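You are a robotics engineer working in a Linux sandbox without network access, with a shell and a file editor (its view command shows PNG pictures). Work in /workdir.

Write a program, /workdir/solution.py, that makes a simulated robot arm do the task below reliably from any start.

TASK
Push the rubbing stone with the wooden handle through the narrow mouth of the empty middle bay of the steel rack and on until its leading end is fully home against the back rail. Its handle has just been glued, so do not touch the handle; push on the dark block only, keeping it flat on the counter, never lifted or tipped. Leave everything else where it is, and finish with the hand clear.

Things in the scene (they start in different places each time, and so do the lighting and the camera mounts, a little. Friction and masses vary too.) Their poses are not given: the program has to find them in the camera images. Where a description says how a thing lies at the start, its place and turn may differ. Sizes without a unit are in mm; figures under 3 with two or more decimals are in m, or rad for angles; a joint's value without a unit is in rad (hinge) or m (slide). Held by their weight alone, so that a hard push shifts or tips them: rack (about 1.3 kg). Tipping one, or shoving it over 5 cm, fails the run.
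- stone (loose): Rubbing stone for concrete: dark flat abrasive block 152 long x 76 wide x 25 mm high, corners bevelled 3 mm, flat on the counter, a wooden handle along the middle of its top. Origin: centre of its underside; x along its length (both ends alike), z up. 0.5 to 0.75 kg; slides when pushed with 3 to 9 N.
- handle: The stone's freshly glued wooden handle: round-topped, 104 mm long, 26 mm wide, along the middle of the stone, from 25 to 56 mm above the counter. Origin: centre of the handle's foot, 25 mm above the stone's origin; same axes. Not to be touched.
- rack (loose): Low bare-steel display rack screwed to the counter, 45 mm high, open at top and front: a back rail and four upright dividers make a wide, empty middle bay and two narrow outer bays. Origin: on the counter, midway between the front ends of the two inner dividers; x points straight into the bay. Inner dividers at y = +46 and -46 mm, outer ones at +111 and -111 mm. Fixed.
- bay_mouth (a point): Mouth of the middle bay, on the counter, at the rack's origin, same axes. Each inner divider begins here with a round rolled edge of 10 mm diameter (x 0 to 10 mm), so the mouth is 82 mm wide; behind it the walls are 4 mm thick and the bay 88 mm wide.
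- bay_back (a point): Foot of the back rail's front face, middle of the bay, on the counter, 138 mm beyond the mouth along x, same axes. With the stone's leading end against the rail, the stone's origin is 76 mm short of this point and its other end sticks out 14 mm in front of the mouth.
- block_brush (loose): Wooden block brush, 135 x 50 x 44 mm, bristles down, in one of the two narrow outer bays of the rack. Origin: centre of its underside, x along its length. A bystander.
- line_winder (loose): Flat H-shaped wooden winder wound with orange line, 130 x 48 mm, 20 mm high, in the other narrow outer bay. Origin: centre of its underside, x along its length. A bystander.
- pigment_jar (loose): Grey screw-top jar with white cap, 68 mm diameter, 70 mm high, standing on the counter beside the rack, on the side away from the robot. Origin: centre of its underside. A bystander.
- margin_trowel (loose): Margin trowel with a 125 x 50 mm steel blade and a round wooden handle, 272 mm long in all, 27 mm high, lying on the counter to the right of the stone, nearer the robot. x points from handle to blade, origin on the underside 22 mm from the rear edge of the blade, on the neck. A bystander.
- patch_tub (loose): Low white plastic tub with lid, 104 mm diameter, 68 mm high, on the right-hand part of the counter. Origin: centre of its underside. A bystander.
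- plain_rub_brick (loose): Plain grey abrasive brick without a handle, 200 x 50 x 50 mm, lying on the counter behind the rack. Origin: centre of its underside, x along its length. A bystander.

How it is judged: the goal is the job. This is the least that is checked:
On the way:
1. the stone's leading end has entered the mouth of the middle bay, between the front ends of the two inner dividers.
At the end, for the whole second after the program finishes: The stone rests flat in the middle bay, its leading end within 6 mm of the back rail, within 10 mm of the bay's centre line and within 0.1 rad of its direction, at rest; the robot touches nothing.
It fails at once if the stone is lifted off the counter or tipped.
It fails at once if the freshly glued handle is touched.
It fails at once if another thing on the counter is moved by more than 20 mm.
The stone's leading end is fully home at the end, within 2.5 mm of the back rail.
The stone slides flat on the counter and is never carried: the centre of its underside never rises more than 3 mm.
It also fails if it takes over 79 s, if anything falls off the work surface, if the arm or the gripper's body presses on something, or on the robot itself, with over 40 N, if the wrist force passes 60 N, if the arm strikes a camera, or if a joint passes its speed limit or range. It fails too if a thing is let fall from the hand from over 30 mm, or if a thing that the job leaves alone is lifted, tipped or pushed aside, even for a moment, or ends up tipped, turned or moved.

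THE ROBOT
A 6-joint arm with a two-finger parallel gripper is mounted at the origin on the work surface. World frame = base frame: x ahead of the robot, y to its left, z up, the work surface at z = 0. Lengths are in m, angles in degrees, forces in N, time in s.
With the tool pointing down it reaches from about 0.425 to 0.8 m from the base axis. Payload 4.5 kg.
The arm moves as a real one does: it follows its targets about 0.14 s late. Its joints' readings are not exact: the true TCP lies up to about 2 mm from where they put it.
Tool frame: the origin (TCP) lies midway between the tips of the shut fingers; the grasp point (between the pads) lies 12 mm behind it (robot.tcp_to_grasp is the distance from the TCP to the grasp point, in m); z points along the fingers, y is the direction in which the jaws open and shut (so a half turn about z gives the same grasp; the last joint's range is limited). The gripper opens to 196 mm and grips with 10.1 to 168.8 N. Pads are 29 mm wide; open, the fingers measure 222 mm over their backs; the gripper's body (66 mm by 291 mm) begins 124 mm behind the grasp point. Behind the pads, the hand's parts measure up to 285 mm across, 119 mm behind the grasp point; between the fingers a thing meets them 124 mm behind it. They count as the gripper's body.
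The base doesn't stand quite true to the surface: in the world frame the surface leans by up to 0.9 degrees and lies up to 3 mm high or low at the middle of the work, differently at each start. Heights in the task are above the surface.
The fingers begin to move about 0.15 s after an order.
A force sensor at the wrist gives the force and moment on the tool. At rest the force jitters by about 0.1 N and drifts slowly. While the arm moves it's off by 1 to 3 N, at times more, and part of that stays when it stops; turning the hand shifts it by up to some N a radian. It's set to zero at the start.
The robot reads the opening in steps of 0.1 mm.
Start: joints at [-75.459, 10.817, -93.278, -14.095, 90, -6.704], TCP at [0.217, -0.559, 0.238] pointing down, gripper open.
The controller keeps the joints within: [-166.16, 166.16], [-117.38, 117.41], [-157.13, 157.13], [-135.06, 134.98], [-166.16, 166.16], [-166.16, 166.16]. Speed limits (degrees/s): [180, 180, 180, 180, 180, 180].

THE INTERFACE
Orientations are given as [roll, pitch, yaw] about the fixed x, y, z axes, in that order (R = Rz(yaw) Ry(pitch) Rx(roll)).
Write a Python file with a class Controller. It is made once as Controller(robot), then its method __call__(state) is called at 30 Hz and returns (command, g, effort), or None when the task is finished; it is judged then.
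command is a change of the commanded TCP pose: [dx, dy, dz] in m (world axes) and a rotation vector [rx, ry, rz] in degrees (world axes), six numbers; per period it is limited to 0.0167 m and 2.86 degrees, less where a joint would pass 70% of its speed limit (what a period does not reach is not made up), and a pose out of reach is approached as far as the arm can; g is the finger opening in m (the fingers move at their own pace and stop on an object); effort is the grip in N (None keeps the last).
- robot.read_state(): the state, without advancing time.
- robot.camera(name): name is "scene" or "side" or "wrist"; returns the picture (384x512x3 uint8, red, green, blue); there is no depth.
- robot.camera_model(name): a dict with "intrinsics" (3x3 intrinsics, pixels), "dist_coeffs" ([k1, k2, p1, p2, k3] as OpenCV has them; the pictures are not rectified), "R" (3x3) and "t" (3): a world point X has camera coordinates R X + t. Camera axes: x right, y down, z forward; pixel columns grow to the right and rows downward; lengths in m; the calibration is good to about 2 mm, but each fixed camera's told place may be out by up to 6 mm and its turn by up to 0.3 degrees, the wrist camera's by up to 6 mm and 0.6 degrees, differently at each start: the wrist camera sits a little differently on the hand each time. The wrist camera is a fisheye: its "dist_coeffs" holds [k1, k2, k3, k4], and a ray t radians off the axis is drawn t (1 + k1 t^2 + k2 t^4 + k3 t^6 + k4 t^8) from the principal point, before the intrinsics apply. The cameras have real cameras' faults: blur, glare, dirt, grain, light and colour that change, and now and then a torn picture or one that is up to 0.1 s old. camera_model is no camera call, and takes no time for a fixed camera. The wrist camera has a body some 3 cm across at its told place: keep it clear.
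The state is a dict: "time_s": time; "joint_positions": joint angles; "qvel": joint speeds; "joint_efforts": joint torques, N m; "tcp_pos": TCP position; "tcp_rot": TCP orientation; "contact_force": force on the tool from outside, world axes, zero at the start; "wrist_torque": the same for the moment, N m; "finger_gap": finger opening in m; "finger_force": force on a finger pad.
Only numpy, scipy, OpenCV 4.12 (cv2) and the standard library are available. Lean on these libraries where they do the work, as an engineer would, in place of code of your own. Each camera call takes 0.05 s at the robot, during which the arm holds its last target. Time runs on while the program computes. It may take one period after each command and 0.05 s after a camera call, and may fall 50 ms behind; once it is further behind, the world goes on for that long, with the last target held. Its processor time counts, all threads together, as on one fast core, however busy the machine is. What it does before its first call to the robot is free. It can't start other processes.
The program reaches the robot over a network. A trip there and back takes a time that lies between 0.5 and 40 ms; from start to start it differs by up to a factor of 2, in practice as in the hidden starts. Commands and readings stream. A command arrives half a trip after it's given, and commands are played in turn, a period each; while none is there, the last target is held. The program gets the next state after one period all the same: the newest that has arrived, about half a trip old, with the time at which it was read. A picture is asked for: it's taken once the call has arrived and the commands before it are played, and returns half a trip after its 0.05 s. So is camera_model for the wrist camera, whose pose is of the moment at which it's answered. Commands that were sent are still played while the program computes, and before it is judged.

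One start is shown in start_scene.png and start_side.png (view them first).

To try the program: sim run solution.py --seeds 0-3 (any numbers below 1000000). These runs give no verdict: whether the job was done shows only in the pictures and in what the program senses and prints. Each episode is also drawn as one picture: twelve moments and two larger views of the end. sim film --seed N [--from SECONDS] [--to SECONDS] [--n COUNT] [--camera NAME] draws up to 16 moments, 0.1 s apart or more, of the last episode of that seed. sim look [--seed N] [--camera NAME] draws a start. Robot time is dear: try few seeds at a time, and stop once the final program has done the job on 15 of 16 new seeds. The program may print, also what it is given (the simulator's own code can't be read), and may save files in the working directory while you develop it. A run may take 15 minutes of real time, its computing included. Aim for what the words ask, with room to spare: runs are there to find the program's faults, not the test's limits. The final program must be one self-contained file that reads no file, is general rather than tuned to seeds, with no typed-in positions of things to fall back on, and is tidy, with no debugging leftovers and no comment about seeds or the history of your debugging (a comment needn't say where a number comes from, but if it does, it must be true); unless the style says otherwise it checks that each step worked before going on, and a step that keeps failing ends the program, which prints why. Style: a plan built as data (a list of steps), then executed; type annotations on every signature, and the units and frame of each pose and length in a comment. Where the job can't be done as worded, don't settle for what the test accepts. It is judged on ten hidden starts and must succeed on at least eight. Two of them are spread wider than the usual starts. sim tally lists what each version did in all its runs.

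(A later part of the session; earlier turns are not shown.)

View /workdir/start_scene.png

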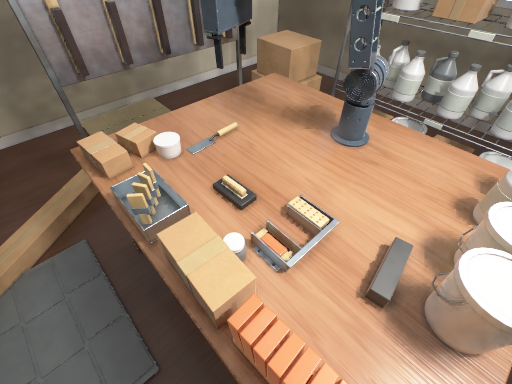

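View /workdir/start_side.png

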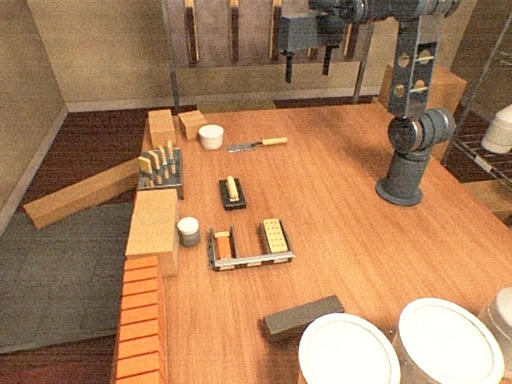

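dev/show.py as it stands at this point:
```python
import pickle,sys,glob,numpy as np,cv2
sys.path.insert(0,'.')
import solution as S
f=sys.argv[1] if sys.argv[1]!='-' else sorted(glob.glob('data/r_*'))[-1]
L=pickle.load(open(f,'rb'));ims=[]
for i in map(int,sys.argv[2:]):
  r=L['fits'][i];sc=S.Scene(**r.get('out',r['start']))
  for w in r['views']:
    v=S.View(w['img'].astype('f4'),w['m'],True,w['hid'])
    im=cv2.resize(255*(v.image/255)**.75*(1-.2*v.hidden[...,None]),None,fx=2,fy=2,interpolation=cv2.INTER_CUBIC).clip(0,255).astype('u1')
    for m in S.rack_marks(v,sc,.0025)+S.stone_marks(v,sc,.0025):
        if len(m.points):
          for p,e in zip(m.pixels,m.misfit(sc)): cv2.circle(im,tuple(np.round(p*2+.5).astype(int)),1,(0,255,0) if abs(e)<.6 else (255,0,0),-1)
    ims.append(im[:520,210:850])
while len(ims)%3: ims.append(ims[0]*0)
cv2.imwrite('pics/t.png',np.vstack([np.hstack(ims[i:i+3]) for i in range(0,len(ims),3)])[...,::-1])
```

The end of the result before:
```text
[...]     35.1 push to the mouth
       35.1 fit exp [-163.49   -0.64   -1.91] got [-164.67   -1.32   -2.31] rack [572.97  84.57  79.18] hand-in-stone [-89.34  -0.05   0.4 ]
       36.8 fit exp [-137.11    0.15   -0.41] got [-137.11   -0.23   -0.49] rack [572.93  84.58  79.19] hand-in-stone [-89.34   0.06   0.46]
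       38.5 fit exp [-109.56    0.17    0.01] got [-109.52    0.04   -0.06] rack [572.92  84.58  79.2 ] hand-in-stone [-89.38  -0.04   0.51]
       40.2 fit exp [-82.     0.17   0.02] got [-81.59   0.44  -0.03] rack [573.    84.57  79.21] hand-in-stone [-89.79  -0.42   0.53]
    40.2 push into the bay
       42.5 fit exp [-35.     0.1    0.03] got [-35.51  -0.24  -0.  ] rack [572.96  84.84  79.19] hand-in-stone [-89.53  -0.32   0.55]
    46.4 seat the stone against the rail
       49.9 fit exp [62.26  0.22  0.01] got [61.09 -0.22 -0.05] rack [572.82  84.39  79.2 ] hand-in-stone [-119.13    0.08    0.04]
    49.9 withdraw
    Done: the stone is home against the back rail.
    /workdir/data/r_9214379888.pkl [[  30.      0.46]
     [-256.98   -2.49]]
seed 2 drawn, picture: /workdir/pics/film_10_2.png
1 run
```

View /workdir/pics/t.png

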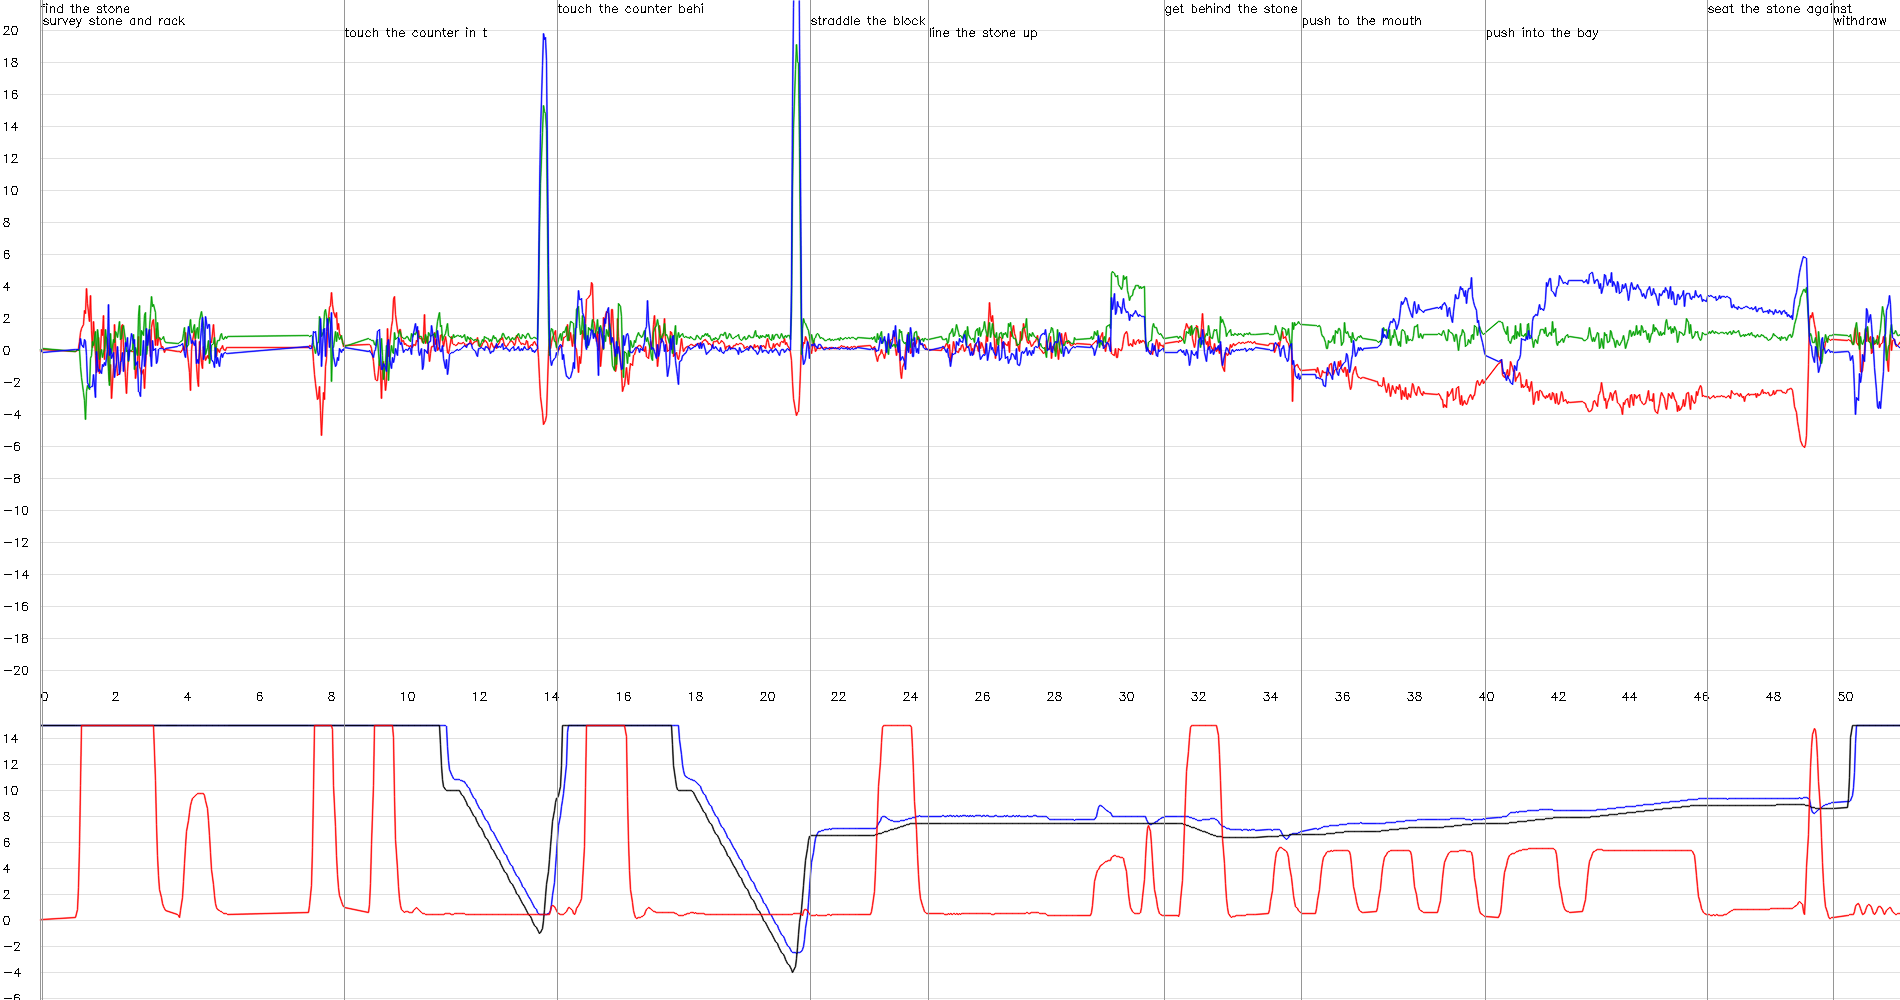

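View /workdir/pics/film_10_2.png

```bash
cd /workdir; python3 dev/show.py - 2 3 6 9 10 11; cp pics/t.png pics/t2.png
```

View /workdir/pics/t2.png

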